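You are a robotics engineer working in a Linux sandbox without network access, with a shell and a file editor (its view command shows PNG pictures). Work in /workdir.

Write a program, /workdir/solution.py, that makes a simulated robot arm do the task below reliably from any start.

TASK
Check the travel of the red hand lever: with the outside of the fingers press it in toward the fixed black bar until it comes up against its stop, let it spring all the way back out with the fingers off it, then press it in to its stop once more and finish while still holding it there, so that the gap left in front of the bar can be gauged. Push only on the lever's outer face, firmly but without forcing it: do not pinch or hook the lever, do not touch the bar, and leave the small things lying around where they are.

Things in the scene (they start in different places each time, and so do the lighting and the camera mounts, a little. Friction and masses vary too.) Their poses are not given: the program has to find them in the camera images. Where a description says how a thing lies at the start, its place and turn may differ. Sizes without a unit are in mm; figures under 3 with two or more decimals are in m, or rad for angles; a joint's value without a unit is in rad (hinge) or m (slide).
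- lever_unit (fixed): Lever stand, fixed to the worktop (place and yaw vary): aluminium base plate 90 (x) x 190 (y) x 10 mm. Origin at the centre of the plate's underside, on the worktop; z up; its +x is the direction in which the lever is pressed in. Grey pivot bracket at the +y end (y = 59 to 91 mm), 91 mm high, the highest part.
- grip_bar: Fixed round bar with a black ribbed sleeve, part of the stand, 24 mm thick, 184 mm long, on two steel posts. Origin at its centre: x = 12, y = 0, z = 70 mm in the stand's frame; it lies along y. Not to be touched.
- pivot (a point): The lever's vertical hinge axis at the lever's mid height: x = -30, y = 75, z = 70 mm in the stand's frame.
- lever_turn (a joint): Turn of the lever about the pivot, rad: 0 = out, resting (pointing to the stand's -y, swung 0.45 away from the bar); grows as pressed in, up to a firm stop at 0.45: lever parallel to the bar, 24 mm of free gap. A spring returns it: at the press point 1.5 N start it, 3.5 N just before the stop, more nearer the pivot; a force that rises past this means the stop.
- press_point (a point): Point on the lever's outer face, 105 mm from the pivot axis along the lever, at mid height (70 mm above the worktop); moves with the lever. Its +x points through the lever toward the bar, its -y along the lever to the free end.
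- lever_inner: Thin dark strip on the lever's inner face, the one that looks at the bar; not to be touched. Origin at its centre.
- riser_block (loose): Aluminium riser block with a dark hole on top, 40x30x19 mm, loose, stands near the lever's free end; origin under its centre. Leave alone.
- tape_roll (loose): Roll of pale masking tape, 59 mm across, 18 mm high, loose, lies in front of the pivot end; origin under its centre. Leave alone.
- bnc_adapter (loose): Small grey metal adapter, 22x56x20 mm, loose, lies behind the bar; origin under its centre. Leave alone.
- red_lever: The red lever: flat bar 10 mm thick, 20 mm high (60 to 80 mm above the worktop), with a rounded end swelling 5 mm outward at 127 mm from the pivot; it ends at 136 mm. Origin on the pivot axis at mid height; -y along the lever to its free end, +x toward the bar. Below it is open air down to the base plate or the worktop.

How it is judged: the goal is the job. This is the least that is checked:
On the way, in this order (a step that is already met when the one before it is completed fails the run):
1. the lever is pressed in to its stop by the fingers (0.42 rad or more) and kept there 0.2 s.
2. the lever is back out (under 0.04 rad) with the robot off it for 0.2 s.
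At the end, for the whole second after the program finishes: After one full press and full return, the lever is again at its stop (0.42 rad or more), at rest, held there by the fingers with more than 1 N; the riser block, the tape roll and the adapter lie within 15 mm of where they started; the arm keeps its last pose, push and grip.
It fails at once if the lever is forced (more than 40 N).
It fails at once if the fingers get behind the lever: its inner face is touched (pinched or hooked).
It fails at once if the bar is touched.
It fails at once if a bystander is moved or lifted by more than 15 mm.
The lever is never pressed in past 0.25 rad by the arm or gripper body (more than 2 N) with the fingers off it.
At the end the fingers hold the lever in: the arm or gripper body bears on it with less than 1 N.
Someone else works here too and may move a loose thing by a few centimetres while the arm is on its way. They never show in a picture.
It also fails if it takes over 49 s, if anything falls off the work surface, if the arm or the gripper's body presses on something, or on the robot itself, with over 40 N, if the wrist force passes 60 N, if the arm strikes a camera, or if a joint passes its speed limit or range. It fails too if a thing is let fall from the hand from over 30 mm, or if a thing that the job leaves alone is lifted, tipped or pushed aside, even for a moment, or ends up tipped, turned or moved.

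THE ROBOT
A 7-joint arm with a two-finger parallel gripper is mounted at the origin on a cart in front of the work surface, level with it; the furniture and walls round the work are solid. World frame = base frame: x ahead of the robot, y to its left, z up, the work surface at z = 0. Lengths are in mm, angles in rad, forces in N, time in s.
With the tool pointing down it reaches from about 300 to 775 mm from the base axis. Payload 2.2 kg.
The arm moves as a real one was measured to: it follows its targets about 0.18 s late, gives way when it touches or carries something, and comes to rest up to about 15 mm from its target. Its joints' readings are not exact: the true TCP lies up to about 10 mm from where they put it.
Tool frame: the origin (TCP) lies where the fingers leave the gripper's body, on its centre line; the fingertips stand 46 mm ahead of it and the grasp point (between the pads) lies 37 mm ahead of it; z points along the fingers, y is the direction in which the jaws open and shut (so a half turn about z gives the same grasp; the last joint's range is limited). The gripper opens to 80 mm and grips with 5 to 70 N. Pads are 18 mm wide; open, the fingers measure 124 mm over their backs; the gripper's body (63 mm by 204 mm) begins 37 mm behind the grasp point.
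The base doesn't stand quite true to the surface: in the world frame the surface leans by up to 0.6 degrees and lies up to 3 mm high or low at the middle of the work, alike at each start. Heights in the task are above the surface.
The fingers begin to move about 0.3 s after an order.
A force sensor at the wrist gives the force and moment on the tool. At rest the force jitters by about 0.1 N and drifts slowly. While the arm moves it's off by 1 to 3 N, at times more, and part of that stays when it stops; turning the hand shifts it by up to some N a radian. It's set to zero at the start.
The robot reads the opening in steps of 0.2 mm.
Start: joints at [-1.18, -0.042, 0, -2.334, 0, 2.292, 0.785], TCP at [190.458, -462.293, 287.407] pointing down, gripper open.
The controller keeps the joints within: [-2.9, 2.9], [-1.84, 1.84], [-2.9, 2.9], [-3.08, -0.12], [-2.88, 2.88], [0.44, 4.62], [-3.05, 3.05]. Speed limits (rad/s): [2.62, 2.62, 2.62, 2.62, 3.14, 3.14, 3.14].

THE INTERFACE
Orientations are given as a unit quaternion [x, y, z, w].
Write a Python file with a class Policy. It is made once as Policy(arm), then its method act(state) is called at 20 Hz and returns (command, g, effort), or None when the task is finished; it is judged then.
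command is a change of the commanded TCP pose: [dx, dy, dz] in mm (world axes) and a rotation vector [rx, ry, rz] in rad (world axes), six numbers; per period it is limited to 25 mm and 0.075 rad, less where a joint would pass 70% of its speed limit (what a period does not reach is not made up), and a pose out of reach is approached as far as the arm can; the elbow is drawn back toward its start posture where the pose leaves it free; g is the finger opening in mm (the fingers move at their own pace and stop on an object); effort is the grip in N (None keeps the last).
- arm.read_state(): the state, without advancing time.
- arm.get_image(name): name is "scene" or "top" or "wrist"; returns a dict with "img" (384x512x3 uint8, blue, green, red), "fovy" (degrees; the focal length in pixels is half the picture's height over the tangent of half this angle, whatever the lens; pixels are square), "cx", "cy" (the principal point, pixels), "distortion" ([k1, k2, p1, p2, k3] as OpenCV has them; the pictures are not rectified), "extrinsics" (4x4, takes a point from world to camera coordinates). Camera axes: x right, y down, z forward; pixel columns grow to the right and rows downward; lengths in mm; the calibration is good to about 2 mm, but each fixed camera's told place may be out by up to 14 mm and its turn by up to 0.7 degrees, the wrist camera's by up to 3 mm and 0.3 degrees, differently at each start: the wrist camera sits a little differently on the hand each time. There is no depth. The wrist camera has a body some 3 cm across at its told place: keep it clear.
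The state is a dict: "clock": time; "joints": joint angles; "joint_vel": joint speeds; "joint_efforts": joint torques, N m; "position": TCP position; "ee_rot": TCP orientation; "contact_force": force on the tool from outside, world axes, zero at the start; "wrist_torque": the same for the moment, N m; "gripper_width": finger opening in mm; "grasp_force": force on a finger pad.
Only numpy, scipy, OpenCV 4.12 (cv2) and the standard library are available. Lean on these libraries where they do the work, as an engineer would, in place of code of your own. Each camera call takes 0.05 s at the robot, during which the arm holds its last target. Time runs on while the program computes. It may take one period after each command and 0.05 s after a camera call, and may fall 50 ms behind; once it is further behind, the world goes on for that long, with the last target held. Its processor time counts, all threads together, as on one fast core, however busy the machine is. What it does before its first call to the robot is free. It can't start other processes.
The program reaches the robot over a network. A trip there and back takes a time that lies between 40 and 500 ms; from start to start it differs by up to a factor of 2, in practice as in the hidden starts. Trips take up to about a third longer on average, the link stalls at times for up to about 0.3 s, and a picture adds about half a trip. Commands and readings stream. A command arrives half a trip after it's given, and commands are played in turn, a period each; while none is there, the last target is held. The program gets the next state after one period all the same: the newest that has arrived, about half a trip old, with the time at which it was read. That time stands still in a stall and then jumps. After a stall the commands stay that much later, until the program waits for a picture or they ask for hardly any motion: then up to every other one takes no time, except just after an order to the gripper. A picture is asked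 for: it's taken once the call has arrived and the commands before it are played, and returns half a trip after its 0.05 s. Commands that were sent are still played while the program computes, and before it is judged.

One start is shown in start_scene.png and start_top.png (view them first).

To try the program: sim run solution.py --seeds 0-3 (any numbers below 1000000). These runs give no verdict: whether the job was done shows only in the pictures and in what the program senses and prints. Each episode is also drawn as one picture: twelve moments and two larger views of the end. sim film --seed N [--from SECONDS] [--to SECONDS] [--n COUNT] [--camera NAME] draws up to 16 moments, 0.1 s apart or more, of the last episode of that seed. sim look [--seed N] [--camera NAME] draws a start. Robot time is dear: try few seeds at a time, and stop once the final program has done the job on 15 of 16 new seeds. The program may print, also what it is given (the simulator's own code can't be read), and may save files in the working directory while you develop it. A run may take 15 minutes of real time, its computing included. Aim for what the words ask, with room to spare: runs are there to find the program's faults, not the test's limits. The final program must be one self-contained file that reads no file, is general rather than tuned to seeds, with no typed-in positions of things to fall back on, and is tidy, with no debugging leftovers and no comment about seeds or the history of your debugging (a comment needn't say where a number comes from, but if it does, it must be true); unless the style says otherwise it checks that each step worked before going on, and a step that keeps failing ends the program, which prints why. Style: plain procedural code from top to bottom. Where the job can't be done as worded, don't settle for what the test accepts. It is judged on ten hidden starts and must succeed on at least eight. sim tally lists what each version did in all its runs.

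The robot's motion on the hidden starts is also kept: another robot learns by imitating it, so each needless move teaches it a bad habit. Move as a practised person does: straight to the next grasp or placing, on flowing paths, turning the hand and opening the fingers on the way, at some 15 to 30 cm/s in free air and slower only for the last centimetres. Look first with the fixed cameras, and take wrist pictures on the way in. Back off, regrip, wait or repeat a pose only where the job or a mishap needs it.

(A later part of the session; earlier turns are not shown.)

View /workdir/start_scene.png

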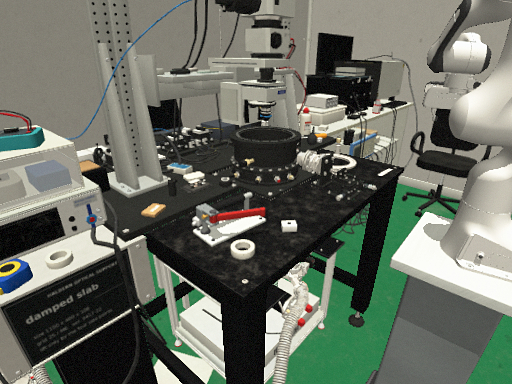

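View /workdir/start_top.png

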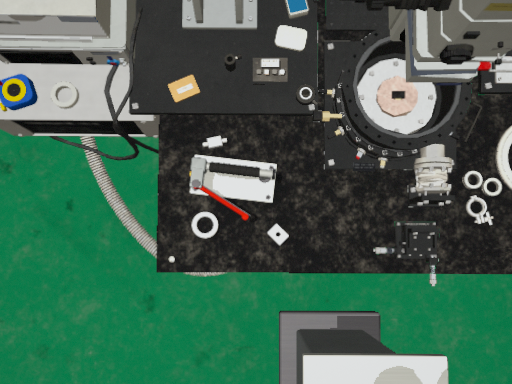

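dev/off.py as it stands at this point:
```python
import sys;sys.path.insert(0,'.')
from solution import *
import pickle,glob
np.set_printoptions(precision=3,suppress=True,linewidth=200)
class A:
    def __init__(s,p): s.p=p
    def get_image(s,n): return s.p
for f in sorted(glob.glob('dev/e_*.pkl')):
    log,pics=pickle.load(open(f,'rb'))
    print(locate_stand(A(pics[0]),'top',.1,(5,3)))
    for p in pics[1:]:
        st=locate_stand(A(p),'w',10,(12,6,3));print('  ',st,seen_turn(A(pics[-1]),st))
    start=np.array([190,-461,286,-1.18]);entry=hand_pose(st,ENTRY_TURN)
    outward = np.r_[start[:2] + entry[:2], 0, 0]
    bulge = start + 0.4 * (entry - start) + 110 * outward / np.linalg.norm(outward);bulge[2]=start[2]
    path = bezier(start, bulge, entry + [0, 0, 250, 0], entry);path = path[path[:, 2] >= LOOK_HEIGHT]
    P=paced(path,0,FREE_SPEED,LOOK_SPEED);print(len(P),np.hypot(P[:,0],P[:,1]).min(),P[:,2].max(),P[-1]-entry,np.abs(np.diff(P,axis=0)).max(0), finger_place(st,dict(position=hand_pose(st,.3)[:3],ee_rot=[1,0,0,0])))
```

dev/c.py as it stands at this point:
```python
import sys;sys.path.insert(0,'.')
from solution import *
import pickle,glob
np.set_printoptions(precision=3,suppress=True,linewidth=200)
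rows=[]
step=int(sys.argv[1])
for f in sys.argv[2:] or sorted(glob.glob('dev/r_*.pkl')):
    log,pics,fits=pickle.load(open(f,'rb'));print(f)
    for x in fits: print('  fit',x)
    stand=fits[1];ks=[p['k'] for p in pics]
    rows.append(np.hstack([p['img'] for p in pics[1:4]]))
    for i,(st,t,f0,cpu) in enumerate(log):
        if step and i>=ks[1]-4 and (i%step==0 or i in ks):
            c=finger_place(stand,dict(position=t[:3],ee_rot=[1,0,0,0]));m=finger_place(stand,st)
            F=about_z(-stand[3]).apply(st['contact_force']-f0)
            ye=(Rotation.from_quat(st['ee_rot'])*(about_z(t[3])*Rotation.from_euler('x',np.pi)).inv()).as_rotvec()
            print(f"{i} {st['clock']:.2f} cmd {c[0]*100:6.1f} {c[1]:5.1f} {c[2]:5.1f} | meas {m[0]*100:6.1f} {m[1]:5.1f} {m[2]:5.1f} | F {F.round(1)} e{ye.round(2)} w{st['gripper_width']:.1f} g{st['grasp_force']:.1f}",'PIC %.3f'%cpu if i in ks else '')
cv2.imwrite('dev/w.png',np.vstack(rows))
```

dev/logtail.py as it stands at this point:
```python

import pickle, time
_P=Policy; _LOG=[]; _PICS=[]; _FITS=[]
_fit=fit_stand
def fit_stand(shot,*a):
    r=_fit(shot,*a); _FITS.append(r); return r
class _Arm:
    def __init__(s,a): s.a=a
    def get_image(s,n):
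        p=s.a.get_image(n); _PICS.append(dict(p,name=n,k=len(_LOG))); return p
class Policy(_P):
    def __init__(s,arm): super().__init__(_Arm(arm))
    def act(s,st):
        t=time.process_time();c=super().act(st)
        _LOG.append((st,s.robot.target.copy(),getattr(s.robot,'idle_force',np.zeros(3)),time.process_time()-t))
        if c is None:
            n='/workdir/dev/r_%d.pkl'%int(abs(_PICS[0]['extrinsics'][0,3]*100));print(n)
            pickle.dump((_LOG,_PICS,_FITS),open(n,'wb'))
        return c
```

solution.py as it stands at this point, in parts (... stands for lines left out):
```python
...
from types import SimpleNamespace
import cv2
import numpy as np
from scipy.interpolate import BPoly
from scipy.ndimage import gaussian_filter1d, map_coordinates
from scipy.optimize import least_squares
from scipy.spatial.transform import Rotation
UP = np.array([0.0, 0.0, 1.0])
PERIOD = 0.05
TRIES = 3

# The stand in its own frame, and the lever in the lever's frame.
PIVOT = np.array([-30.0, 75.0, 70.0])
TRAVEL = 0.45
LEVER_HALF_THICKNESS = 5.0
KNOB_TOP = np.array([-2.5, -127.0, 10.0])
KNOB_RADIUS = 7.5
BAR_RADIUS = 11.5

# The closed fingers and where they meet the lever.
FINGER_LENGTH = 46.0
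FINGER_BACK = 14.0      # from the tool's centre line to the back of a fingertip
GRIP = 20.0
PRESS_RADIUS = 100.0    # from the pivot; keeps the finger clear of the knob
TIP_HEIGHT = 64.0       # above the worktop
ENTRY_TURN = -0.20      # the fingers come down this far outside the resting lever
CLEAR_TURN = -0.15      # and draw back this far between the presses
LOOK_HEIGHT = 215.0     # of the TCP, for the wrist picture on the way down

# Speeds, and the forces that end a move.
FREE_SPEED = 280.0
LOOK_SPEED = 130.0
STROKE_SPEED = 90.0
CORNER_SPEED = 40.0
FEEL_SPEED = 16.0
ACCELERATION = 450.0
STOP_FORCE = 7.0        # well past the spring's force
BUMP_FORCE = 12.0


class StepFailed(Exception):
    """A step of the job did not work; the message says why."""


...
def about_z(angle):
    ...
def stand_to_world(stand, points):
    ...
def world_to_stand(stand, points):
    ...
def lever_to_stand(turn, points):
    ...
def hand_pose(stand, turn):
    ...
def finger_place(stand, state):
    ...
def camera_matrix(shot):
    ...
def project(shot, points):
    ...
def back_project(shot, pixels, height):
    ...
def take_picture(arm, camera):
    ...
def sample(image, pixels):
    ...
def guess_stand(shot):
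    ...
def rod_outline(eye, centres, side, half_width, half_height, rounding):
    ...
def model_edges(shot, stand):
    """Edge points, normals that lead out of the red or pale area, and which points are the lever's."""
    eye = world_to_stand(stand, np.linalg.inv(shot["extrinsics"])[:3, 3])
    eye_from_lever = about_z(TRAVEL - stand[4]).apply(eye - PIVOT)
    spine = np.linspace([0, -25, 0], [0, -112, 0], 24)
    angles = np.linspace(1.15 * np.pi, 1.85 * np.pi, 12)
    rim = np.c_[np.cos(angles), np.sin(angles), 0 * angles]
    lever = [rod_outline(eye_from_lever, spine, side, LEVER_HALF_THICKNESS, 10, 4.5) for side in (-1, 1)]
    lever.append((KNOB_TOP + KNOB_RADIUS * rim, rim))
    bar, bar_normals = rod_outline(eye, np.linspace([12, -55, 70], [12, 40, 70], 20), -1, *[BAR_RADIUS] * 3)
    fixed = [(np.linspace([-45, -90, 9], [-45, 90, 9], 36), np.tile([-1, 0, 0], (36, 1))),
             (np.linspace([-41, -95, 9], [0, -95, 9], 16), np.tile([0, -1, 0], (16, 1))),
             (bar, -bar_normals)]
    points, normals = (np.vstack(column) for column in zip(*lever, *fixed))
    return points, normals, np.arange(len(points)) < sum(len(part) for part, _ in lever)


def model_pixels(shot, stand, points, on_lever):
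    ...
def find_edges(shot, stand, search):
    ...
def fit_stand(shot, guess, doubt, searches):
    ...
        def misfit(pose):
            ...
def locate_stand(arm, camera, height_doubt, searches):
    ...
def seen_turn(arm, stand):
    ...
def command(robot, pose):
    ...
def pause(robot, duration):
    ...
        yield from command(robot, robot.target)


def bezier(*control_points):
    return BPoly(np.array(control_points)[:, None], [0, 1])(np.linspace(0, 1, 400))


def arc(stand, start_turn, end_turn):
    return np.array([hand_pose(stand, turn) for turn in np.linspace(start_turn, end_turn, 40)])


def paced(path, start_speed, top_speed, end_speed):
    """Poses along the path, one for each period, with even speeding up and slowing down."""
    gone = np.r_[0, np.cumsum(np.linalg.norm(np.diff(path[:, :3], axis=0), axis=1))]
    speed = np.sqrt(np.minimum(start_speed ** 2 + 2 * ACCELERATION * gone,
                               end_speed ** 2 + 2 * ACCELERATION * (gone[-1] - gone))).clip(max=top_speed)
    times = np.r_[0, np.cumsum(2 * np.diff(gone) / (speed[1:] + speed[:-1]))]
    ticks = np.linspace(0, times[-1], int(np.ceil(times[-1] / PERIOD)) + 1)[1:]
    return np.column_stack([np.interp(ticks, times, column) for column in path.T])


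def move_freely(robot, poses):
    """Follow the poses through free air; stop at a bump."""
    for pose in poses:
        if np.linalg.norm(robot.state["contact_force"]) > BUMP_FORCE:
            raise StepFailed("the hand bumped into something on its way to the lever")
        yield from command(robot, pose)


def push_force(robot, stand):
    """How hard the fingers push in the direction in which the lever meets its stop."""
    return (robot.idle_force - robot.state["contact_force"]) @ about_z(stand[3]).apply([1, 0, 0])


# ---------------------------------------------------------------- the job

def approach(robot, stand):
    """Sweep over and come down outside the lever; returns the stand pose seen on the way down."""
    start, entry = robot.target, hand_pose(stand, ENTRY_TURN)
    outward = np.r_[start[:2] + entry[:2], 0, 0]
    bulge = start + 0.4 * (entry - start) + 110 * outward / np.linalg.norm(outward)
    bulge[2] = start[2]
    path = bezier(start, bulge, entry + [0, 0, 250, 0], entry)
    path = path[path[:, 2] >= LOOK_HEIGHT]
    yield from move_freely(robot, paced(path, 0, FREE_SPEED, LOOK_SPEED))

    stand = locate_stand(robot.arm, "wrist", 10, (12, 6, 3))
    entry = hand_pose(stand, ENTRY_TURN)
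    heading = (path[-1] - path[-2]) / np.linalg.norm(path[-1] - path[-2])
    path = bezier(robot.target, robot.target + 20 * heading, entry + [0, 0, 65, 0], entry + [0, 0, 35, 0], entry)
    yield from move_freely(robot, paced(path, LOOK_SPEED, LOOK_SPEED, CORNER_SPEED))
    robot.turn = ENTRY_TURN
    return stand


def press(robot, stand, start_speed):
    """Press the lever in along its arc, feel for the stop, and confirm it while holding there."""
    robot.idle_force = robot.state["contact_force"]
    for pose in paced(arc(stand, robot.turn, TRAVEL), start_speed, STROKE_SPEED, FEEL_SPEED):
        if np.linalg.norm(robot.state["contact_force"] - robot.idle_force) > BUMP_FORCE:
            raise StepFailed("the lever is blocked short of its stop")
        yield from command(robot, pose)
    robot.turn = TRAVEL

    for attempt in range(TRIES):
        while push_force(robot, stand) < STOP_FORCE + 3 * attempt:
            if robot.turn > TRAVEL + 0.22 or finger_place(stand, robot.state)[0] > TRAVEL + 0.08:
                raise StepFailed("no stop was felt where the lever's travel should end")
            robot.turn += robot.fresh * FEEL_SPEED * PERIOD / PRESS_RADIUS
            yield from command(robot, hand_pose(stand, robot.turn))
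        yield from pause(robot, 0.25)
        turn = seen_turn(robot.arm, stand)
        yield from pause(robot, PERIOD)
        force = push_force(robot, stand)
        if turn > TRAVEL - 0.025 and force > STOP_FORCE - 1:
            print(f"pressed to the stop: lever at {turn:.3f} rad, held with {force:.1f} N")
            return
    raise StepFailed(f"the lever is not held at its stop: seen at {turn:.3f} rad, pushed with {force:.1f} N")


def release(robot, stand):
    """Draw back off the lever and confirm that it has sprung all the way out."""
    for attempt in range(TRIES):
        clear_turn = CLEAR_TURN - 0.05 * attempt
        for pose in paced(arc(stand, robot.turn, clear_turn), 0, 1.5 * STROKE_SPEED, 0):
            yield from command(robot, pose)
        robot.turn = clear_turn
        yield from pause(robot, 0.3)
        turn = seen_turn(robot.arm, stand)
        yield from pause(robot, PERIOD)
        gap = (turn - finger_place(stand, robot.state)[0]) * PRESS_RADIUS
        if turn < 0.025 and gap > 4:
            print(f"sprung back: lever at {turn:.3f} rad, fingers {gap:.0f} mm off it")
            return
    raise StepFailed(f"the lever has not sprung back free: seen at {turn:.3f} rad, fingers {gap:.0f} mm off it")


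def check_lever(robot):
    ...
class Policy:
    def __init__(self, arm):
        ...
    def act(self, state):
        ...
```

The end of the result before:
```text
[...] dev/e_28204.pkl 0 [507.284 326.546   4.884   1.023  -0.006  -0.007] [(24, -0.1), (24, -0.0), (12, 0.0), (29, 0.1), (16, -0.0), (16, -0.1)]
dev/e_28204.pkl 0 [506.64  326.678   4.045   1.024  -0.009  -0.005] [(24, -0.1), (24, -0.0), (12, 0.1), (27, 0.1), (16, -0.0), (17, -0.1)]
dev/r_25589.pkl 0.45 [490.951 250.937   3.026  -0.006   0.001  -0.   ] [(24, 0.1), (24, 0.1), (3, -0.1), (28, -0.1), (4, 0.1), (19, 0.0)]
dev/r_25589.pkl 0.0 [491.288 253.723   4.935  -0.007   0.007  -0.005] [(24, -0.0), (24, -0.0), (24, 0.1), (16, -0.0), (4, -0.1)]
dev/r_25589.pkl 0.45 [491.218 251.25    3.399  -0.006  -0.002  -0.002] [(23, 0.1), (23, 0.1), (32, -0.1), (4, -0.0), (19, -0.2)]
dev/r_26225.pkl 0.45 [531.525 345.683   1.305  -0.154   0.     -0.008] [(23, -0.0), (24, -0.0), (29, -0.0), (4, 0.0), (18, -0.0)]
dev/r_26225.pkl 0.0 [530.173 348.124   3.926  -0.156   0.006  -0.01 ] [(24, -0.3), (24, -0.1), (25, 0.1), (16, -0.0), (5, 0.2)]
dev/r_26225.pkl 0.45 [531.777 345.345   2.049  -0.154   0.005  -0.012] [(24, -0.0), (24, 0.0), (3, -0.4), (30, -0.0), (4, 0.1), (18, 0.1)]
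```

```bash
cd /workdir; python3 - <<'E'
s=open('solution.py').read()
def rep(a,b):
    global s
    assert s.count(a)==1,a
    s=s.replace(a,b)
rep("KNOB_TOP = np.array([-2.5, -127.0, 10.0])\nKNOB_RADIUS = 7.5\nBAR_RADIUS = 11.5","KNOB_TOP = np.array([-3.0, -127.0, 10.0])\nKNOB_RADIUS = 7.0\nBAR_RADIUS = 11.7")
rep("spine = np.linspace([0, -25, 0], [0, -112, 0], 24)","spine = np.linspace([-1, -25, 0], [-1, -112, 0], 24)  # of the red part: the dark strip hides some")
rep("side, LEVER_HALF_THICKNESS, 10, 4.5)","side, 4.6, 10, 3)")
rep("np.linspace([-45, -90, 9], [-45, 90, 9], 36)","np.linspace([-45, -90, 6], [-45, 90, 6], 36)")
rep("PRESS_RADIUS = 100.0    #","PRESS_RADIUS = 97.0     #")
rep("LOOK_HEIGHT = 215.0 ","LOOK_HEIGHT = 195.0 ")
rep("""LOOK_SPEED = 130.0
""","""LOOK_SPEED = 60.0
DOWN_SPEED = 150.0
""")
rep("FEEL_SPEED = 16.0","FEEL_SPEED = 22.0")
rep("BUMP_FORCE = 12.0","BUMP_FORCE = 20.0")
rep("""CLEAR_TURN = -0.15      # and draw back this far between the presses
""","""CLEAR_TURN = -0.15      # and draw back this far between the presses
LEAD_TURN = 0.10        # the arm gives way, so its target must lead the lever by at least this
MAX_LEAD_TURN = 0.40
""")
rep("bezier(start, bulge, entry + [0, 0, 250, 0], entry)","bezier(start, bulge, entry + [0, -90, 230, 0], entry + [0, 0, 160, 0], entry)")
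rep("bulge = start + 0.4 * (entry - start) + 110","bulge = start + 0.35 * (entry - start) + 130")
rep("bezier(robot.target, robot.target + 20 * heading, entry + [0, 0, 65, 0], entry + [0, 0, 35, 0], entry)","bezier(robot.target, robot.target + 15 * heading, entry + [0, 0, 60, 0], entry + [0, 0, 35, 0], entry)")
rep("paced(path, LOOK_SPEED, LOOK_SPEED, CORNER_SPEED)","paced(path, LOOK_SPEED, DOWN_SPEED, CORNER_SPEED)")
rep("entry + [0, -90, 230, 0]","entry + [0, 0, 230, 0]")
i=s.index("def press(");j=s.index("def release(")
s=s[:i]+'''def press(robot, stand, start_speed):
    """Press the lever in along its arc, feel for the stop, and confirm it while holding there."""
    robot.idle_force = robot.state["contact_force"]
    stroke = iter(paced_turns(robot.turn, TRAVEL + LEAD_TURN, start_speed, STROKE_SPEED, FEEL_SPEED))
    for attempt in range(TRIES):
        while not stop_felt(robot, stand, STOP_FORCE + 3 * attempt):
            creep = FEEL_SPEED * PERIOD / PRESS_RADIUS if robot.fresh else 0.0
            yield from follow_lever(robot, stand, next(stroke, robot.turn + creep))
        yield from pause(robot, 0.1)
        turn = seen_turn(robot.arm, stand)
        yield from pause(robot, PERIOD)
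        force = push_force(robot, stand)
        if turn > TRAVEL - 0.025 and force > STOP_FORCE - 1:
            print(f"pressed to the stop: lever at {turn:.3f} rad, held with {force:.1f} N")
            return
    raise StepFailed(f"the lever is not held at its stop: seen at {turn:.3f} rad, pushed with {force:.1f} N")


'''+s[j:]
rep('''        for pose in paced(arc(stand, robot.turn, clear_turn), 0, 1.5 * STROKE_SPEED, 0):
            yield from command(robot, pose)
        robot.turn = clear_turn
        yield from pause(robot, 0.3)
''','''        for target_turn in paced_turns(robot.turn, clear_turn, 0, 1.5 * STROKE_SPEED, 0):
            yield from follow_lever(robot, stand, target_turn)
        yield from pause(robot, 0.2)
''')
rep('''def arc(stand, start_turn, end_turn):
    return np.array([hand_pose(stand, turn) for turn in np.linspace(start_turn, end_turn, 40)])


''','')
rep('''def move_freely(''','''def paced_turns(start_turn, end_turn, *speeds):
    """Lever turns, one for each period, for a stroke with these speeds at the fingers."""
    return paced(np.linspace([start_turn], [end_turn], 60) * PRESS_RADIUS, *speeds)[:, 0] / PRESS_RADIUS


def follow_lever(robot, stand, turn):
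    robot.turn = turn
    yield from command(robot, hand_pose(stand, turn))


def move_freely(''')
rep('''# ---------------------------------------------------------------- the job
''','''def stop_felt(robot, stand, force):
    """Whether the fingers meet this force at the end of the lever's travel; raises if the stroke has gone wrong."""
    turn = finger_place(stand, robot.state)[0]
    if turn > TRAVEL - 0.1 and push_force(robot, stand) > force:
        return True
    if np.linalg.norm(robot.state["contact_force"] - robot.idle_force) > BUMP_FORCE:
        raise StepFailed(f"the fingers are blocked at a lever turn of {turn:.2f} rad")
    if turn > TRAVEL + 0.1 or robot.turn > TRAVEL + MAX_LEAD_TURN:
        raise StepFailed("no stop was felt where the lever's travel should end")
    return False


# ---------------------------------------------------------------- the job
''')
open('solution.py','w').write(s)
t=open('dev/off.py').read()
t=t.replace("0.4 * (entry - start) + 110","0.35 * (entry - start) + 130").replace("entry + [0, 0, 250, 0], entry)","entry + [0, 0, 230, 0],entry + [0, 0, 160, 0], entry)")
open('dev/off.py','w').write(t)
# dev wrapper: keep watching 1.5 s after the end
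t=open('dev/logtail.py').read()
t=t.replace("        if c is None:\n","""        if c is None:
            s.n=getattr(s,'n',0)+1
            if s.n==1: print('done at',st['clock'])
            if s.n<30: return np.zeros(6),0.,None
            print('1.5 s later',seen_turn(s.robot.arm,_FITS[1]),push_force(s.robot,_FITS[1]))
""")
open('dev/logtail.py','w').write(t)
E
python3 dev/off.py; mkdir -p dev/old; mv dev/r_*.pkl dev/old; cat solution.py dev/logtail.py > dev/logged.py; sim run dev/logged.py --seeds 13-16; python3 dev/c.py 4
```

View /workdir/dev/w.png

```text
[488.527 240.001  -0.     -0.082  -0.   ]
   [491.251 240.701   5.362  -0.069  -0.   ] -0.003919666344133757
   [492.378 240.688   4.552  -0.074  -0.   ] -0.003885934738476303
   [492.711 240.801   4.462  -0.074  -0.001] -0.0038757359797237005
   [492.893 240.403   3.989  -0.073  -0.004] -0.003911337338314147
   [492.543 240.894   4.5    -0.075  -0.001] -0.003915300856995454
   [492.246 241.134   3.846  -0.074  -0.   ] -0.003575713044788038
67 357.3728370701947 300.0819421877722 [-0.162 -5.68  81.257 -0.015] [ 6.981 13.793  8.268  0.038] (np.float64(0.29999999999999993), np.float64(97.00000000000001), np.float64(64.0))
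[510.193 322.369  -0.001  -0.17    0.   ]
   [515.99  316.87    2.994  -0.149   0.   ] 0.0012232839902590312
   [517.315 316.599   1.998  -0.154  -0.   ] 0.0010304658540244253
   [517.618 316.6     1.96   -0.154  -0.   ] 0.0012016460586278053
   [517.619 316.485   1.981  -0.153  -0.   ] 0.0010379133943076405
   [517.444 316.59    2.11   -0.153  -0.   ] 0.0010626383940594308
   [517.167 316.743   1.916  -0.155   0.   ] 0.001176668594631862
73 361.72725175380856 299.20333162547337 [-0.339 -6.732 83.652 -0.016] [ 6.833 13.741  7.855  0.033] (np.float64(0.2999999999999999), np.float64(97.00000000000003), np.float64(63.99999999999999))
[551.499 355.801   0.001   0.608  -0.   ]
   [557.461 360.749   4.236   0.634  -0.015] -0.007184154278313181
   [558.175 360.747   4.421   0.629  -0.011] -0.006978612098692935
   [558.513 360.427   4.505   0.627  -0.01 ] -0.007109521795662349
   [558.533 360.372   4.535   0.628  -0.011] -0.006935503936677532
   [558.102 360.709   4.077   0.628  -0.009] -0.007103320120780181
   [557.243 361.223   4.302   0.627  -0.006] -0.0067618237227006685
72 389.4860568842045 300.2989061702991 [-0.69  -5.9   81.252 -0.02 ] [ 7.692 13.57   8.107  0.047] (np.float64(0.29999999999999977), np.float64(97.00000000000003), np.float64(63.99999999999998))
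[513.952 332.747   0.001   1.     -0.   ]
   [506.732 326.254   3.929   1.029  -0.011] -0.00840275650491866
   [507.224 326.46    4.084   1.027  -0.008] -0.008469653983163891
   [507.532 326.269   4.096   1.025  -0.007] -0.008441644404997853
   [507.48  326.259   4.19    1.025  -0.007] -0.008594704136279788
   [507.262 326.365   3.471   1.025  -0.007] -0.008465721691606625
   [506.714 326.502   3.643   1.027  -0.007] -0.00846493186669783
67 388.86627336844026 299.98777790999077 [-0.594 -5.842 82.449 -0.024] [ 7.881 13.626  8.221  0.058] (np.float64(0.2999999999999999), np.float64(97.00000000000006), np.float64(64.0))
seed 13: ran (11.88 s)
  peaks (forces smoothed over 0.04 s; joint_speed as a share of its limit): {'wrist_N': 13.53, 'joint_speed': 0.42}
  printed:
    pressed to the stop: lever at 0.446 rad, held with 9.0 N
    sprung back: lever at -0.006 rad, fingers 12 mm off it
    pressed to the stop: lever at 0.446 rad, held with 8.6 N
    done at 8.975
    1.5 s later 0.44722069551614874 10.498200936548914
    /workdir/dev/r_29089.pkl
seed 14: ran (11.89 s)
  peaks (forces smoothed over 0.04 s; joint_speed as a share of its limit): {'wrist_N': 14.09, 'joint_speed': 0.36}
  printed:
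    pressed to the stop: lever at 0.454 rad, held with 9.6 N
    sprung back: lever at -0.005 rad, fingers 12 mm off it
    pressed to the stop: lever at 0.454 rad, held with 8.5 N
    done at 8.95
    1.5 s later 0.4552659924949299 11.155482985736949
    /workdir/dev/r_28739.pkl
seed 15: ran (11.92 s)
  peaks (forces smoothed over 0.04 s; joint_speed as a share of its limit): {'wrist_N': 14.85, 'joint_speed': 0.41}
  printed:
    pressed to the stop: lever at 0.448 rad, held with 9.6 N
    sprung back: lever at -0.004 rad, fingers 13 mm off it
    pressed to the stop: lever at 0.449 rad, held with 7.9 N
    done at 9.0417
    1.5 s later 0.45060104173885057 10.983024963227704
    /workdir/dev/r_27964.pkl
seed 16: ran (11.57 s)
  peaks (forces smoothed over 0.04 s; joint_speed as a share of its limit): {'wrist_N': 13.7, 'joint_speed': 0.44}
  printed:
    pressed to the stop: lever at 0.447 rad, held with 10.3 N
    sprung back: lever at -0.005 rad, fingers 13 mm off it
    pressed to the stop: lever at 0.446 rad, held with 7.5 N
    done at 8.6667
    1.5 s later 0.4478132042695282 10.598445025173177
    /workdir/dev/r_26199.pkl
seed 13 drawn, picture: /workdir/pics/film_17_13.png
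seed 14 drawn, picture: /workdir/pics/film_17_14.png
seed 15 drawn, picture: /workdir/pics/film_17_15.png
seed 16 drawn, picture: /workdir/pics/film_17_16.png
4 run
dev/r_26199.pkl
  fit [502.481 283.438   0.001  -0.169  -0.   ]
  fit [518.001 293.01    4.276  -0.15   -0.008]
  fit [517.885 289.854   3.     -0.15    0.447]
  fit [517.679 293.377   4.785  -0.151  -0.005]
  fit [518.135 289.816   3.19   -0.15    0.446]
  fit [518.14  289.644   3.274  -0.149   0.448]
68 3.50 cmd  -18.6 119.9 153.5 | meas   -6.6 153.3 198.3 | F [-0.2 -0.1  1. ] e[-0.01 -0.01 -0.06] w0.5 g0.0 
71 3.65 cmd  -20.5 117.4 142.5 | meas  -15.6 138.1 174.2 | F [-0.3  0.7 -0.2] e[-0.01 -0.   -0.02] w0.5 g0.0 PIC 0.032
72 3.83 cmd  -20.9 115.5 138.5 | meas  -20.3 130.6 150.8 | F [ 1.1  1.6 -0.6] e[-0.    0.01 -0.  ] w0.5 g0.0 
76 4.03 cmd  -20.6 102.4 115.4 | meas  -20.4 127.2 141.1 | F [ 0.1  1.  -0. ] e[-0.    0.02 -0.01] w0.5 g0.0 
80 4.22 cmd  -20.1  97.4  86.9 | meas  -20.5 119.3 131.7 | F [0.6 0.9 1.3] e[-0.    0.01 -0.  ] w0.5 g0.0 
84 4.42 cmd  -20.0  97.0  66.5 | meas  -20.7 110.5 106.3 | F [-0.   1.7  0.9] e[-0.    0.01  0.01] w0.5 g0.0 
88 4.62 cmd   -9.0  97.0  64.0 | meas  -20.2 107.9  76.0 | F [-0.7 -0.8 -0.7] e[-0.    0.02 -0.1 ] w0.5 g0.0 
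92 4.83 cmd    9.5  97.0  64.0 | meas  -18.4 107.1  61.7 | F [0.2 1.7 0.2] e[-0.01  0.02 -0.25] w0.5 g0.0 
96 5.03 cmd   28.0  97.0  64.0 | meas   -5.5 103.9  63.2 | F [-0.3  0.5 -0.7] e[-0.    0.01 -0.29] w0.5 g0.0 
100 5.22 cmd   46.4  97.0  64.0 | meas   11.4 103.9  63.9 | F [-3.8 -0.1  0.3] e[-0.    0.01 -0.28] w0.5 g1.2 
104 5.42 cmd   56.1  97.0  64.0 | meas   27.7 104.3  64.0 | F [-5.   0.7 -0.1] e[ 0.   0.  -0.1] w0.5 g1.6 
108 5.62 cmd   60.7  97.0  64.0 | meas   40.2 103.6  64.0 | F [-4.9 -1.   1.6] e[ 0.    0.   -0.03] w0.5 g2.1 
111 5.78 cmd   60.7  97.0  64.0 | meas   41.8 103.8  64.0 | F [-8.9 -1.1  3.9] e[-0.    0.01 -0.02] w0.5 g4.2 PIC 0.020
112 5.96 cmd   59.8  97.0  64.0 | meas   42.0 103.9  63.8 | F [-10.3  -2.1   6.8] e[-0.01  0.01 -0.01] w0.5 g5.4 
116 6.16 cmd   46.4  97.0  64.0 | meas   42.0 103.9  63.8 | F [-11.   -3.    8.9] e[-0.01  0.01 -0.01] w0.5 g6.0 
120 6.36 cmd   19.4  97.0  64.0 | meas   41.5 103.8  63.8 | F [-6.4 -4.   7.3] e[-0.01  0.01  0.24] w0.5 g3.6 
124 6.56 cmd   -5.9  97.0  64.0 | meas   31.3 101.0  61.6 | F [-5.  -2.6  4.5] e[-0.01  0.02  0.37] w0.5 g2.1 
128 6.76 cmd  -15.0  97.0  64.0 | meas    1.8  97.5  58.5 | F [-3.3 -2.3  1.1] e[-0.01  0.02  0.22] w0.5 g1.3 
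132 6.96 cmd  -15.0  97.0  64.0 | meas  -17.6  96.3  58.4 | F [-0.6  0.7  0.7] e[-0.01  0.02  0.07] w0.5 g0.0 
133 7.01 cmd  -15.0  97.0  64.0 | meas  -18.5  96.2  58.3 | F [-0.8  1.3 -0.2] e[-0.01  0.01  0.05] w0.5 g0.0 PIC 0.023
136 7.29 cmd  -10.2  97.0  64.0 | meas  -12.3  95.8  58.2 | F [ 0.4 -0.3  0.4] e[-0.01  0.01 -0.02] w0.5 g0.0 
140 7.49 cmd    6.9  97.0  64.0 | meas  -11.6  95.8  58.2 | F [-0.1  0.1  0.4] e[-0.01  0.01 -0.19] w0.5 g0.0 
144 7.69 cmd   24.7  97.0  64.0 | meas   -4.5  96.4  58.1 | F [-0.2  2.4 -1.1] e[-0.01  0.01 -0.26] w0.5 g0.8 
148 7.89 cmd   42.5  97.0  64.0 | meas   10.1  98.0  59.0 | F [-2.   2.7  0.1] e[-0.01  0.01 -0.28] w0.5 g1.1 
152 8.09 cmd   55.0  97.0  64.0 | meas   24.8 100.4  61.2 | F [-2.8  2.3 -2.4] e[ 0.    0.01 -0.13] w0.5 g1.3 
156 8.29 cmd   59.5  97.0  64.0 | meas   38.2 100.4  62.1 | F [-3.9  1.1  0.8] e[ 0.01  0.   -0.04] w0.5 g1.9 
160 8.49 cmd   60.7  97.0  64.0 | meas   41.3 100.4  62.2 | F [-7.5  1.1  1. ] e[ 0.    0.01 -0.02] w0.5 g3.4 PIC 0.018
164 8.82 cmd   60.7  97.0  64.0 | meas   41.3 100.5  62.3 | F [-7.5  0.9  1.6] e[-0.    0.01 -0.01] w0.5 g3.6 
168 9.02 cmd   60.7  97.0  64.0 | meas   41.3 100.5  62.2 | F [-7.5  1.2  2. ] e[-0.    0.01 -0.01] w0.5 g3.7 
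172 9.22 cmd   60.7  97.0  64.0 | meas   41.3 100.6  62.2 | F [-8.3  0.6  2.8] e[-0.    0.01 -0.01] w0.5 g4.1 
176 9.42 cmd   60.7  97.0  64.0 | meas   41.4 100.6  62.1 | F [-8.6  0.3  4. ] e[-0.    0.01 -0.01] w0.5 g4.5 
180 9.62 cmd   60.7  97.0  64.0 | meas   41.5 100.6  62.1 | F [-9.5 -0.4  5.1] e[-0.01  0.01 -0.01] w0.5 g4.9 
184 9.82 cmd   60.7  97.0  64.0 | meas   41.5 100.7  62.1 | F [-9.6 -0.8  6.1] e[-0.01  0.01 -0.01] w0.5 g5.3 
188 10.02 cmd   60.7  97.0  64.0 | meas   41.6 100.6  62.1 | F [-10.3  -1.2   7. ] e[-0.01  0.01 -0.01] w0.5 g5.6 
dev/r_27964.pkl
  fit [494.413 337.502   0.      0.126   0.   ]
  fit [500.499 332.627   4.568   0.143  -0.008]
  fit [500.054 327.664   3.081   0.144   0.448]
  fit [499.753 332.402   4.878   0.141  -0.004]
  fit [500.104 327.888   3.444   0.141   0.449]
  fit [500.144 328.011   3.601   0.141   0.451]
68 3.49 cmd  -22.9 105.5 158.6 | meas  -14.7 147.8 204.2 | F [-0.2  0.9 -1.4] e[-0.01 -0.01 -0.1 ] w0.5 g0.0 
72 3.69 cmd  -25.4 101.0 142.0 | meas  -23.8 122.6 172.7 | F [-2.2  1.9  0.1] e[-0.   -0.   -0.03] w0.5 g0.0 PIC 0.032
76 4.02 cmd  -22.2  97.7 117.7 | meas  -27.5 111.4 141.3 | F [-1.3 -0.6  0.5] e[-0.    0.02 -0.02] w0.5 g0.0 
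80 4.22 cmd  -20.2  97.0  87.9 | meas  -25.4 108.6 131.1 | F [-1.5 -0.   0.2] e[-0.    0.01 -0.01] w0.5 g0.0 
84 4.42 cmd  -20.0  97.0  66.6 | meas  -23.0 107.9 104.3 | F [-0.3 -1.7  0.7] e[-0.    0.01  0.01] w0.5 g0.0 
88 4.62 cmd   -9.0  97.0  64.0 | meas  -22.4 108.0  74.6 | F [ 1.   0.3 -0.2] e[-0.    0.01 -0.1 ] w0.5 g0.0 
92 4.82 cmd    9.5  97.0  64.0 | meas  -20.0 106.6  62.0 | F [ 0.6  1.  -0.8] e[-0.01  0.02 -0.24] w0.5 g0.0 
96 5.02 cmd   28.0  97.0  64.0 | meas   -5.3 102.4  64.8 | F [2.3 0.5 1.8] e[ 0.    0.01 -0.27] w0.5 g0.0 
100 5.22 cmd   46.4  97.0  64.0 | meas   12.1 102.5  65.4 | F [-1.3  0.2  1.1] e[ 0.01  0.   -0.26] w0.5 g1.4 
104 5.42 cmd   56.1  97.0  64.0 | meas   27.9 103.2  65.6 | F [-1.8 -0.2  2.2] e[ 0.    0.   -0.09] w0.5 g1.7 
108 5.62 cmd   60.7  97.0  64.0 | meas   40.4 102.6  65.6 | F [-2.8 -0.7  1.4] e[-0.    0.   -0.03] w0.5 g2.3 
112 5.82 cmd   61.8  97.0  64.0 | meas   42.9 102.5  65.6 | F [-7.4 -1.   4.7] e[-0.01  0.01 -0.02] w0.5 g4.5 PIC 0.023
116 6.13 cmd   53.5  97.0  64.0 | meas   43.1 102.7  65.4 | F [-10.3  -2.3   9.7] e[-0.01  0.01 -0.01] w0.5 g6.5 
120 6.33 cmd   30.0  97.0  64.0 | meas   42.9 102.6  65.5 | F [-8.6 -3.7  9.9] e[-0.01  0.01  0.14] w0.5 g5.8 
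124 6.53 cmd    3.7  97.0  64.0 | meas   38.1 101.4  64.2 | F [-2.2 -1.3  5.1] e[-0.01  0.02  0.34] w0.5 g2.5 
128 6.57 cmd  -12.9  97.0  64.0 | meas   35.6 100.8  63.5 | F [-3.1 -0.8  5.1] e[-0.01  0.02  0.47] w0.5 g2.3 
132 6.93 cmd  -15.0  97.0  64.0 | meas   -1.2  96.5  58.3 | F [-1.5  1.3  0.9] e[-0.01  0.02  0.23] w0.5 g0.9 
135 7.08 cmd  -15.0  97.0  64.0 | meas   -2.6  95.2  58.1 | F [0.  1.4 2.6] e[-0.01  0.02  0.15] w0.5 g1.2 PIC 0.015
136 7.47 cmd  -14.2  97.0  64.0 | meas  -13.8  94.5  57.0 | F [0. 0. 0.] e[-0.01  0.01  0.02] w0.5 g0.0 
140 7.68 cmd   -2.0  97.0  64.0 | meas  -11.5  95.1  57.0 | F [ 0.  -0.1 -0.1] e[-0.01  0.01 -0.11] w0.5 g0.0 
144 7.88 cmd   15.8  97.0  64.0 | meas   -9.2  95.7  57.2 | F [ 0.4 -0.9 -0.2] e[-0.01  0.01 -0.23] w0.5 g0.0 
148 8.08 cmd   33.6  97.0  64.0 | meas    3.0  99.1  58.3 | F [-2.2  2.4 -0. ] e[-0.01  0.01 -0.26] w0.5 g0.9 
152 8.28 cmd   50.7  97.0  64.0 | meas   17.2 101.2  61.5 | F [-3.   0.4 -1.4] e[-0.   0.  -0.2] w0.5 g1.1 
156 8.48 cmd   57.3  97.0  64.0 | meas   31.4 101.8  62.0 | F [-2.9 -0.4 -0.5] e[ 0.    0.   -0.06] w0.5 g1.6 
160 8.68 cmd   61.8  97.0  64.0 | meas   41.0 100.9  62.0 | F [-4.1 -1.8  0.5] e[ 0.    0.01 -0.03] w0.5 g2.1 
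164 8.88 cmd   62.9  97.0  64.0 | meas   41.9 101.2  62.1 | F [-7.7 -0.9  2. ] e[-0.    0.01 -0.02] w0.5 g4.0 PIC 0.020
168 9.18 cmd   62.9  97.0  64.0 | meas   41.9 101.3  62.2 | F [-7.8 -0.9  1.7] e[-0.01  0.02 -0.01] w0.5 g4.1 
172 9.39 cmd   62.9  97.0  64.0 | meas   41.9 101.3  62.2 | F [-8.2 -1.   2.2] e[-0.01  0.02 -0.01] w0.5 g4.4 
176 9.59 cmd   62.9  97.0  64.0 | meas   42.0 101.3  62.1 | F [-8.8 -1.2  3.3] e[-0.01  0.02 -0.01] w0.5 g4.8 
180 9.79 cmd   62.9  97.0  64.0 | meas   42.1 101.4  62.1 | F [-9.4 -1.6  4.4] e[-0.01  0.01 -0.01] w0.5 g5.2 
184 9.99 cmd   62.9  97.0  64.0 | meas   42.1 101.4  62.1 | F [-10.   -1.6   5.4] e[-0.01  0.01 -0.01] w0.5 g5.6 
188 10.19 cmd   62.9  97.0  64.0 | meas   42.1 101.4  62.0 | F [-10.5  -2.    6. ] e[-0.01  0.02 -0.01] w0.5 g5.9 
192 10.38 cmd   62.9  97.0  64.0 | meas   42.2 101.4  62.1 | F [-11.   -2.1   6.8] e[-0.01  0.02 -0.01] w0.5 g6.2 
dev/r_28739.pkl
  fit [550.581 365.775   0.001   0.751  -0.   ]
  fit [561.149 348.213   5.366   0.754  -0.   ]
  fit [563.144 346.89    2.872   0.759   0.454]
  fit [560.728 348.034   4.386   0.762  -0.005]
  fit [563.068 347.031   3.437   0.76    0.454]
  fit [563.343 346.793   3.439   0.759   0.455]
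68 3.52 cmd  -32.6  92.7 157.7 | meas  -44.8 138.6 204.7 | F [ 2.2 -0.8 -0.5] e[-0.01 -0.   -0.16] w0.5 g0.0 
72 3.71 cmd  -31.7  87.4 141.4 | meas  -45.0 107.8 174.4 | F [ 1.3  1.  -0.5] e[-0.    0.   -0.08] w0.5 g0.0 PIC 0.027
76 4.06 cmd  -24.2  92.0 120.4 | meas  -41.8  94.0 140.0 | F [ 0.5  0.  -0.4] e[-0.    0.02 -0.05] w0.5 g0.0 
80 4.27 cmd  -20.4  96.4  93.0 | meas  -37.2  95.0 133.0 | F [-0.3  1.4  1.1] e[-0.    0.01 -0.04] w0.5 g0.0 
84 4.47 cmd  -20.0  97.0  69.8 | meas  -31.0 101.0 109.9 | F [ 1.5 -0.1 -0. ] e[-0.    0.01 -0.03] w0.5 g0.0 
88 4.66 cmd  -13.6  97.0  64.0 | meas  -29.3 103.9  81.3 | F [ 0.7  0.2 -1.4] e[-0.    0.01 -0.09] w0.5 g0.0 
92 4.86 cmd    4.9  97.0  64.0 | meas  -28.7 102.5  63.2 | F [ 0.2  1.4 -1.2] e[-0.    0.02 -0.25] w0.5 g0.0 
96 5.07 cmd   23.3  97.0  64.0 | meas  -13.4  97.8  64.1 | F [ 0.6 -1.2 -1.6] e[ 0.01  0.01 -0.29] w0.5 g0.0 
100 5.27 cmd   41.8  97.0  64.0 | meas    3.8  97.0  65.4 | F [-2.5  0.8  0.5] e[ 0.    0.   -0.29] w0.5 g1.3 
104 5.47 cmd   55.0  97.0  64.0 | meas   20.1  97.3  65.6 | F [-4.   0.8  0.7] e[-0.    0.   -0.14] w0.5 g1.6 
108 5.67 cmd   59.5  97.0  64.0 | meas   35.7  96.5  65.6 | F [-3.3  1.9  2.1] e[-0.    0.   -0.04] w0.5 g2.1 
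112 5.87 cmd   61.8  97.0  64.0 | meas   41.6  96.0  65.7 | F [-6.8  2.2  2.3] e[-0.01  0.01 -0.02] w0.5 g3.9 
113 5.91 cmd   61.8  97.0  64.0 | meas   41.6  96.0  65.8 | F [-6.6  2.3  2.9] e[-0.01  0.01 -0.02] w0.5 g3.9 PIC 0.024
116 6.22 cmd   57.1  97.0  64.0 | meas   41.8  96.2  65.8 | F [-9.4  2.1  6.1] e[-0.02  0.01 -0.01] w0.5 g5.7 
120 6.41 cmd   36.6  97.0  64.0 | meas   41.8  96.2  65.7 | F [-9.9  2.8  8.6] e[-0.02  0.02  0.07] w0.5 g6.2 
124 6.61 cmd   10.2  97.0  64.0 | meas   40.5  96.3  65.6 | F [-2.4  1.8  6.2] e[-0.01  0.02  0.32] w0.5 g2.6 
128 6.82 cmd  -10.3  97.0  64.0 | meas   25.7  96.6  61.3 | F [-2.7  0.2  2.2] e[-0.    0.02  0.34] w0.5 g2.0 
132 7.02 cmd  -15.0  97.0  64.0 | meas    2.8  96.3  58.8 | F [-1.8  0.4  2.2] e[-0.01  0.02  0.16] w0.5 g1.3 
136 7.21 cmd  -15.0  97.0  64.0 | meas  -10.9  96.2  58.6 | F [ 0.6  0.4 -0.1] e[-0.01  0.01  0.05] w0.5 g0.0 PIC 0.019
140 7.56 cmd   -6.4  97.0  64.0 | meas  -12.3  97.6  57.7 | F [-0.1  0.3 -0.2] e[-0.01  0.01 -0.06] w0.5 g0.0 
144 7.75 cmd   11.3  97.0  64.0 | meas  -12.2  97.8  57.7 | F [-0.1  0.6 -0.4] e[-0.01  0.01 -0.23] w0.5 g0.0 
148 7.96 cmd   29.1  97.0  64.0 | meas   -4.4  97.4  62.1 | F [-0.6  1.2 -0.5] e[-0.    0.   -0.27] w0.5 g0.7 
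152 8.16 cmd   46.9  97.0  64.0 | meas    7.9  98.2  63.5 | F [-1.   0.9  0.1] e[-0.    0.   -0.26] w0.5 g1.2 
156 8.35 cmd   56.1  97.0  64.0 | meas   23.5  98.3  63.6 | F [-2.8  0.6  0.7] e[-0.   0.  -0.1] w0.5 g1.6 
160 8.56 cmd   60.7  97.0  64.0 | meas   38.2  97.0  63.6 | F [-3.8  0.3  0.9] e[-0.    0.01 -0.03] w0.5 g2.2 
164 8.75 cmd   61.8  97.0  64.0 | meas   40.9  96.8  63.7 | F [-6.9  1.4  1.7] e[-0.01  0.02 -0.02] w0.5 g3.5 PIC 0.020
168 9.10 cmd   61.8  97.0  64.0 | meas   41.1  96.9  63.8 | F [-8.7  1.6  3. ] e[-0.01  0.02 -0.02] w0.5 g4.5 
172 9.30 cmd   61.8  97.0  64.0 | meas   41.1  96.8  63.7 | F [-9.   1.7  3.5] e[-0.01  0.02 -0.02] w0.5 g4.7 
176 9.51 cmd   61.8  97.0  64.0 | meas   41.1  96.9  63.8 | F [-9.4  1.8  4.5] e[-0.02  0.02 -0.02] w0.5 g5.1 
180 9.71 cmd   61.8  97.0  64.0 | meas   41.2  97.0  63.8 | F [-9.9  2.2  5.1] e[-0.02  0.02 -0.01] w0.5 g5.4 
184 9.91 cmd   61.8  97.0  64.0 | meas   41.2  97.1  63.8 | F [-10.4   2.3   5.3] e[-0.02  0.02 -0.01] w0.5 g5.6 
188 10.10 cmd   61.8  97.0  64.0 | meas   41.2  97.1  63.8 | F [-10.5   2.2   6. ] e[-0.02  0.02 -0.01] w0.5 g5.8 
192 10.31 cmd   61.8  97.0  64.0 | meas   41.2  97.1  63.8 | F [-10.9   2.4   6.2] e[-0.02  0.02 -0.01] w0.5 g6.0 
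dev/r_29089.pkl
  fit [573.277 382.66    0.     -0.01   -0.   ]
  fit [570.478 371.011   5.233   0.004  -0.006]
  fit [569.654 369.613   2.97    0.01    0.446]
  fit [569.14  371.794   5.503   0.009  -0.006]
  fit [569.867 369.329   3.394   0.01    0.446]
  fit [569.906 369.377   3.471   0.01    0.447]
76 3.90 cmd  -21.7  91.8 144.8 | meas  -18.8 119.2 180.5 | F [ 1.4 -0.5  0.2] e[-0.    0.01 -0.03] w0.5 g0.0 
77 3.95 cmd  -22.2  91.2 141.4 | meas  -20.9 114.4 172.1 | F [-0.6 -0.1  1. ] e[-0.    0.01 -0.02] w0.5 g0.0 PIC 0.028
80 4.23 cmd  -21.7  93.2 124.5 | meas  -25.2 102.6 140.3 | F [ 0.8 -0.3 -0.7] e[-0.    0.02 -0.02] w0.5 g0.0 
84 4.43 cmd  -20.2  96.6  95.1 | meas  -24.0 100.4 133.9 | F [ 1.5 -1.5  1.6] e[-0.    0.02 -0.03] w0.5 g0.0 
88 4.63 cmd  -20.0  97.0  70.2 | meas  -22.4  99.4 112.6 | F [ 1.7 -0.2  0. ] e[-0.    0.01 -0.03] w0.5 g0.0 
92 4.83 cmd  -13.6  97.0  64.0 | meas  -21.4 100.9  81.2 | F [-0.   0.5 -1.1] e[-0.    0.02 -0.09] w0.5 g0.0 
96 5.03 cmd    4.9  97.0  64.0 | meas  -21.1 103.1  61.4 | F [-0.2  0.4 -1.1] e[-0.01  0.02 -0.24] w0.5 g0.0 
100 5.23 cmd   23.3  97.0  64.0 | meas  -10.1 103.3  60.7 | F [ 0.9  1.5 -0.6] e[-0.01  0.01 -0.29] w0.5 g0.0 
104 5.43 cmd   41.8  97.0  64.0 | meas    6.1 103.4  62.6 | F [-2.8  2.6 -1.5] e[-0.    0.01 -0.29] w0.5 g1.0 
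108 5.63 cmd   55.0  97.0  64.0 | meas   22.1 103.3  62.5 | F [-3.6  1.9 -0.4] e[ 0.    0.   -0.14] w0.5 g1.6 
112 5.83 cmd   59.5  97.0  64.0 | meas   36.6 102.3  62.6 | F [-3.   1.3  0.7] e[ 0.    0.01 -0.04] w0.5 g2.1 
115 5.98 cmd   59.5  97.0  64.0 | meas   38.3 102.5  62.7 | F [-6.8  0.5  1.5] e[-0.01  0.01 -0.02] w0.5 g3.9 PIC 0.019
116 6.17 cmd   58.7  97.0  64.0 | meas   38.6 102.6  62.6 | F [-9.  -0.8  4.7] e[-0.01  0.01 -0.01] w0.5 g5.5 
120 6.37 cmd   45.5  97.0  64.0 | meas   38.6 102.6  62.5 | F [-10.1  -2.1   7.2] e[-0.01  0.02 -0.01] w0.5 g6.3 
124 6.57 cmd   18.8  97.0  64.0 | meas   38.2 102.5  62.6 | F [-6.1 -3.6  6.5] e[-0.01  0.02  0.25] w0.5 g4.6 
128 6.77 cmd   -6.0  97.0  64.0 | meas   31.1 100.7  61.8 | F [-1.8 -3.2  2.5] e[-0.01  0.02  0.37] w0.5 g2.2 
132 6.97 cmd  -15.0  97.0  64.0 | meas    4.6  97.2  58.6 | F [-4.  -1.8  0.8] e[-0.01  0.02  0.24] w0.5 g1.6 
136 7.17 cmd  -15.0  97.0  64.0 | meas   -9.6  96.5  58.3 | F [0.3 1.3 0.1] e[-0.01  0.02  0.13] w0.5 g0.0 
137 7.22 cmd  -15.0  97.0  64.0 | meas  -10.4  95.9  58.2 | F [ 1.1  1.  -0.1] e[-0.01  0.02  0.1 ] w0.5 g0.0 PIC 0.019
140 7.64 cmd  -10.2  97.0  64.0 | meas  -12.6  94.9  57.7 | F [-0.2 -0.4 -0.3] e[-0.01  0.01 -0.02] w0.5 g0.0 
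144 7.84 cmd    6.9  97.0  64.0 | meas  -11.3  95.1  57.7 | F [ 0.3  0.5 -0.4] e[-0.01  0.01 -0.19] w0.5 g0.0 
148 8.04 cmd   24.7  97.0  64.0 | meas   -5.6  96.2  57.7 | F [-1.7  1.9  0.3] e[-0.01  0.01 -0.26] w0.5 g1.0 
152 8.24 cmd   42.5  97.0  64.0 | meas    7.5  98.4  59.2 | F [-1.9  2.7 -2. ] e[-0.01  0.01 -0.28] w0.5 g1.3 
156 8.44 cmd   55.0  97.0  64.0 | meas   23.1 100.4  61.6 | F [-1.6  3.1 -1.2] e[ 0.    0.   -0.13] w0.5 g1.4 
160 8.64 cmd   59.5  97.0  64.0 | meas   36.7  99.4  61.7 | F [-2.7  1.8  0.5] e[ 0.01  0.01 -0.04] w0.5 g2.1 
163 8.79 cmd   59.5  97.0  64.0 | meas   38.0  99.6  62.0 | F [-7.6  1.3  0.1] e[-0.    0.01 -0.02] w0.5 g3.6 PIC 0.015
164 8.97 cmd   59.5  97.0  64.0 | meas   38.0  99.8  61.9 | F [-8.6  0.8  1.5] e[-0.    0.02 -0.01] w0.5 g4.5 
168 9.18 cmd   59.5  97.0  64.0 | meas   38.0  99.8  61.9 | F [-8.3  0.9  1.4] e[-0.    0.02 -0.01] w0.5 g4.3 
172 9.38 cmd   59.5  97.0  64.0 | meas   38.0  99.8  61.9 | F [-8.3  0.7  1.4] e[-0.    0.02 -0.01] w0.5 g4.4 
176 9.57 cmd   59.5  97.0  64.0 | meas   38.1  99.8  61.9 | F [-8.8  0.6  2.2] e[-0.01  0.02 -0.01] w0.5 g4.8 
180 9.78 cmd   59.5  97.0  64.0 | meas   38.1  99.8  61.9 | F [-9.3 -0.   3.2] e[-0.01  0.02 -0.01] w0.5 g5.1 
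184 9.97 cmd   59.5  97.0  64.0 | meas   38.2  99.9  61.9 | F [-9.7 -0.2  3.9] e[-0.01  0.02 -0.01] w0.5 g5.4 
188 10.18 cmd   59.5  97.0  64.0 | meas   38.2  99.9  61.9 | F [-10.1  -0.4   4.4] e[-0.01  0.02 -0.01] w0.5 g5.7 
192 10.38 cmd   59.5  97.0  64.0 | meas   38.2  99.9  61.9 | F [-10.6  -0.7   5. ] e[-0.01  0.02 -0.01] w0.5 g5.9
```

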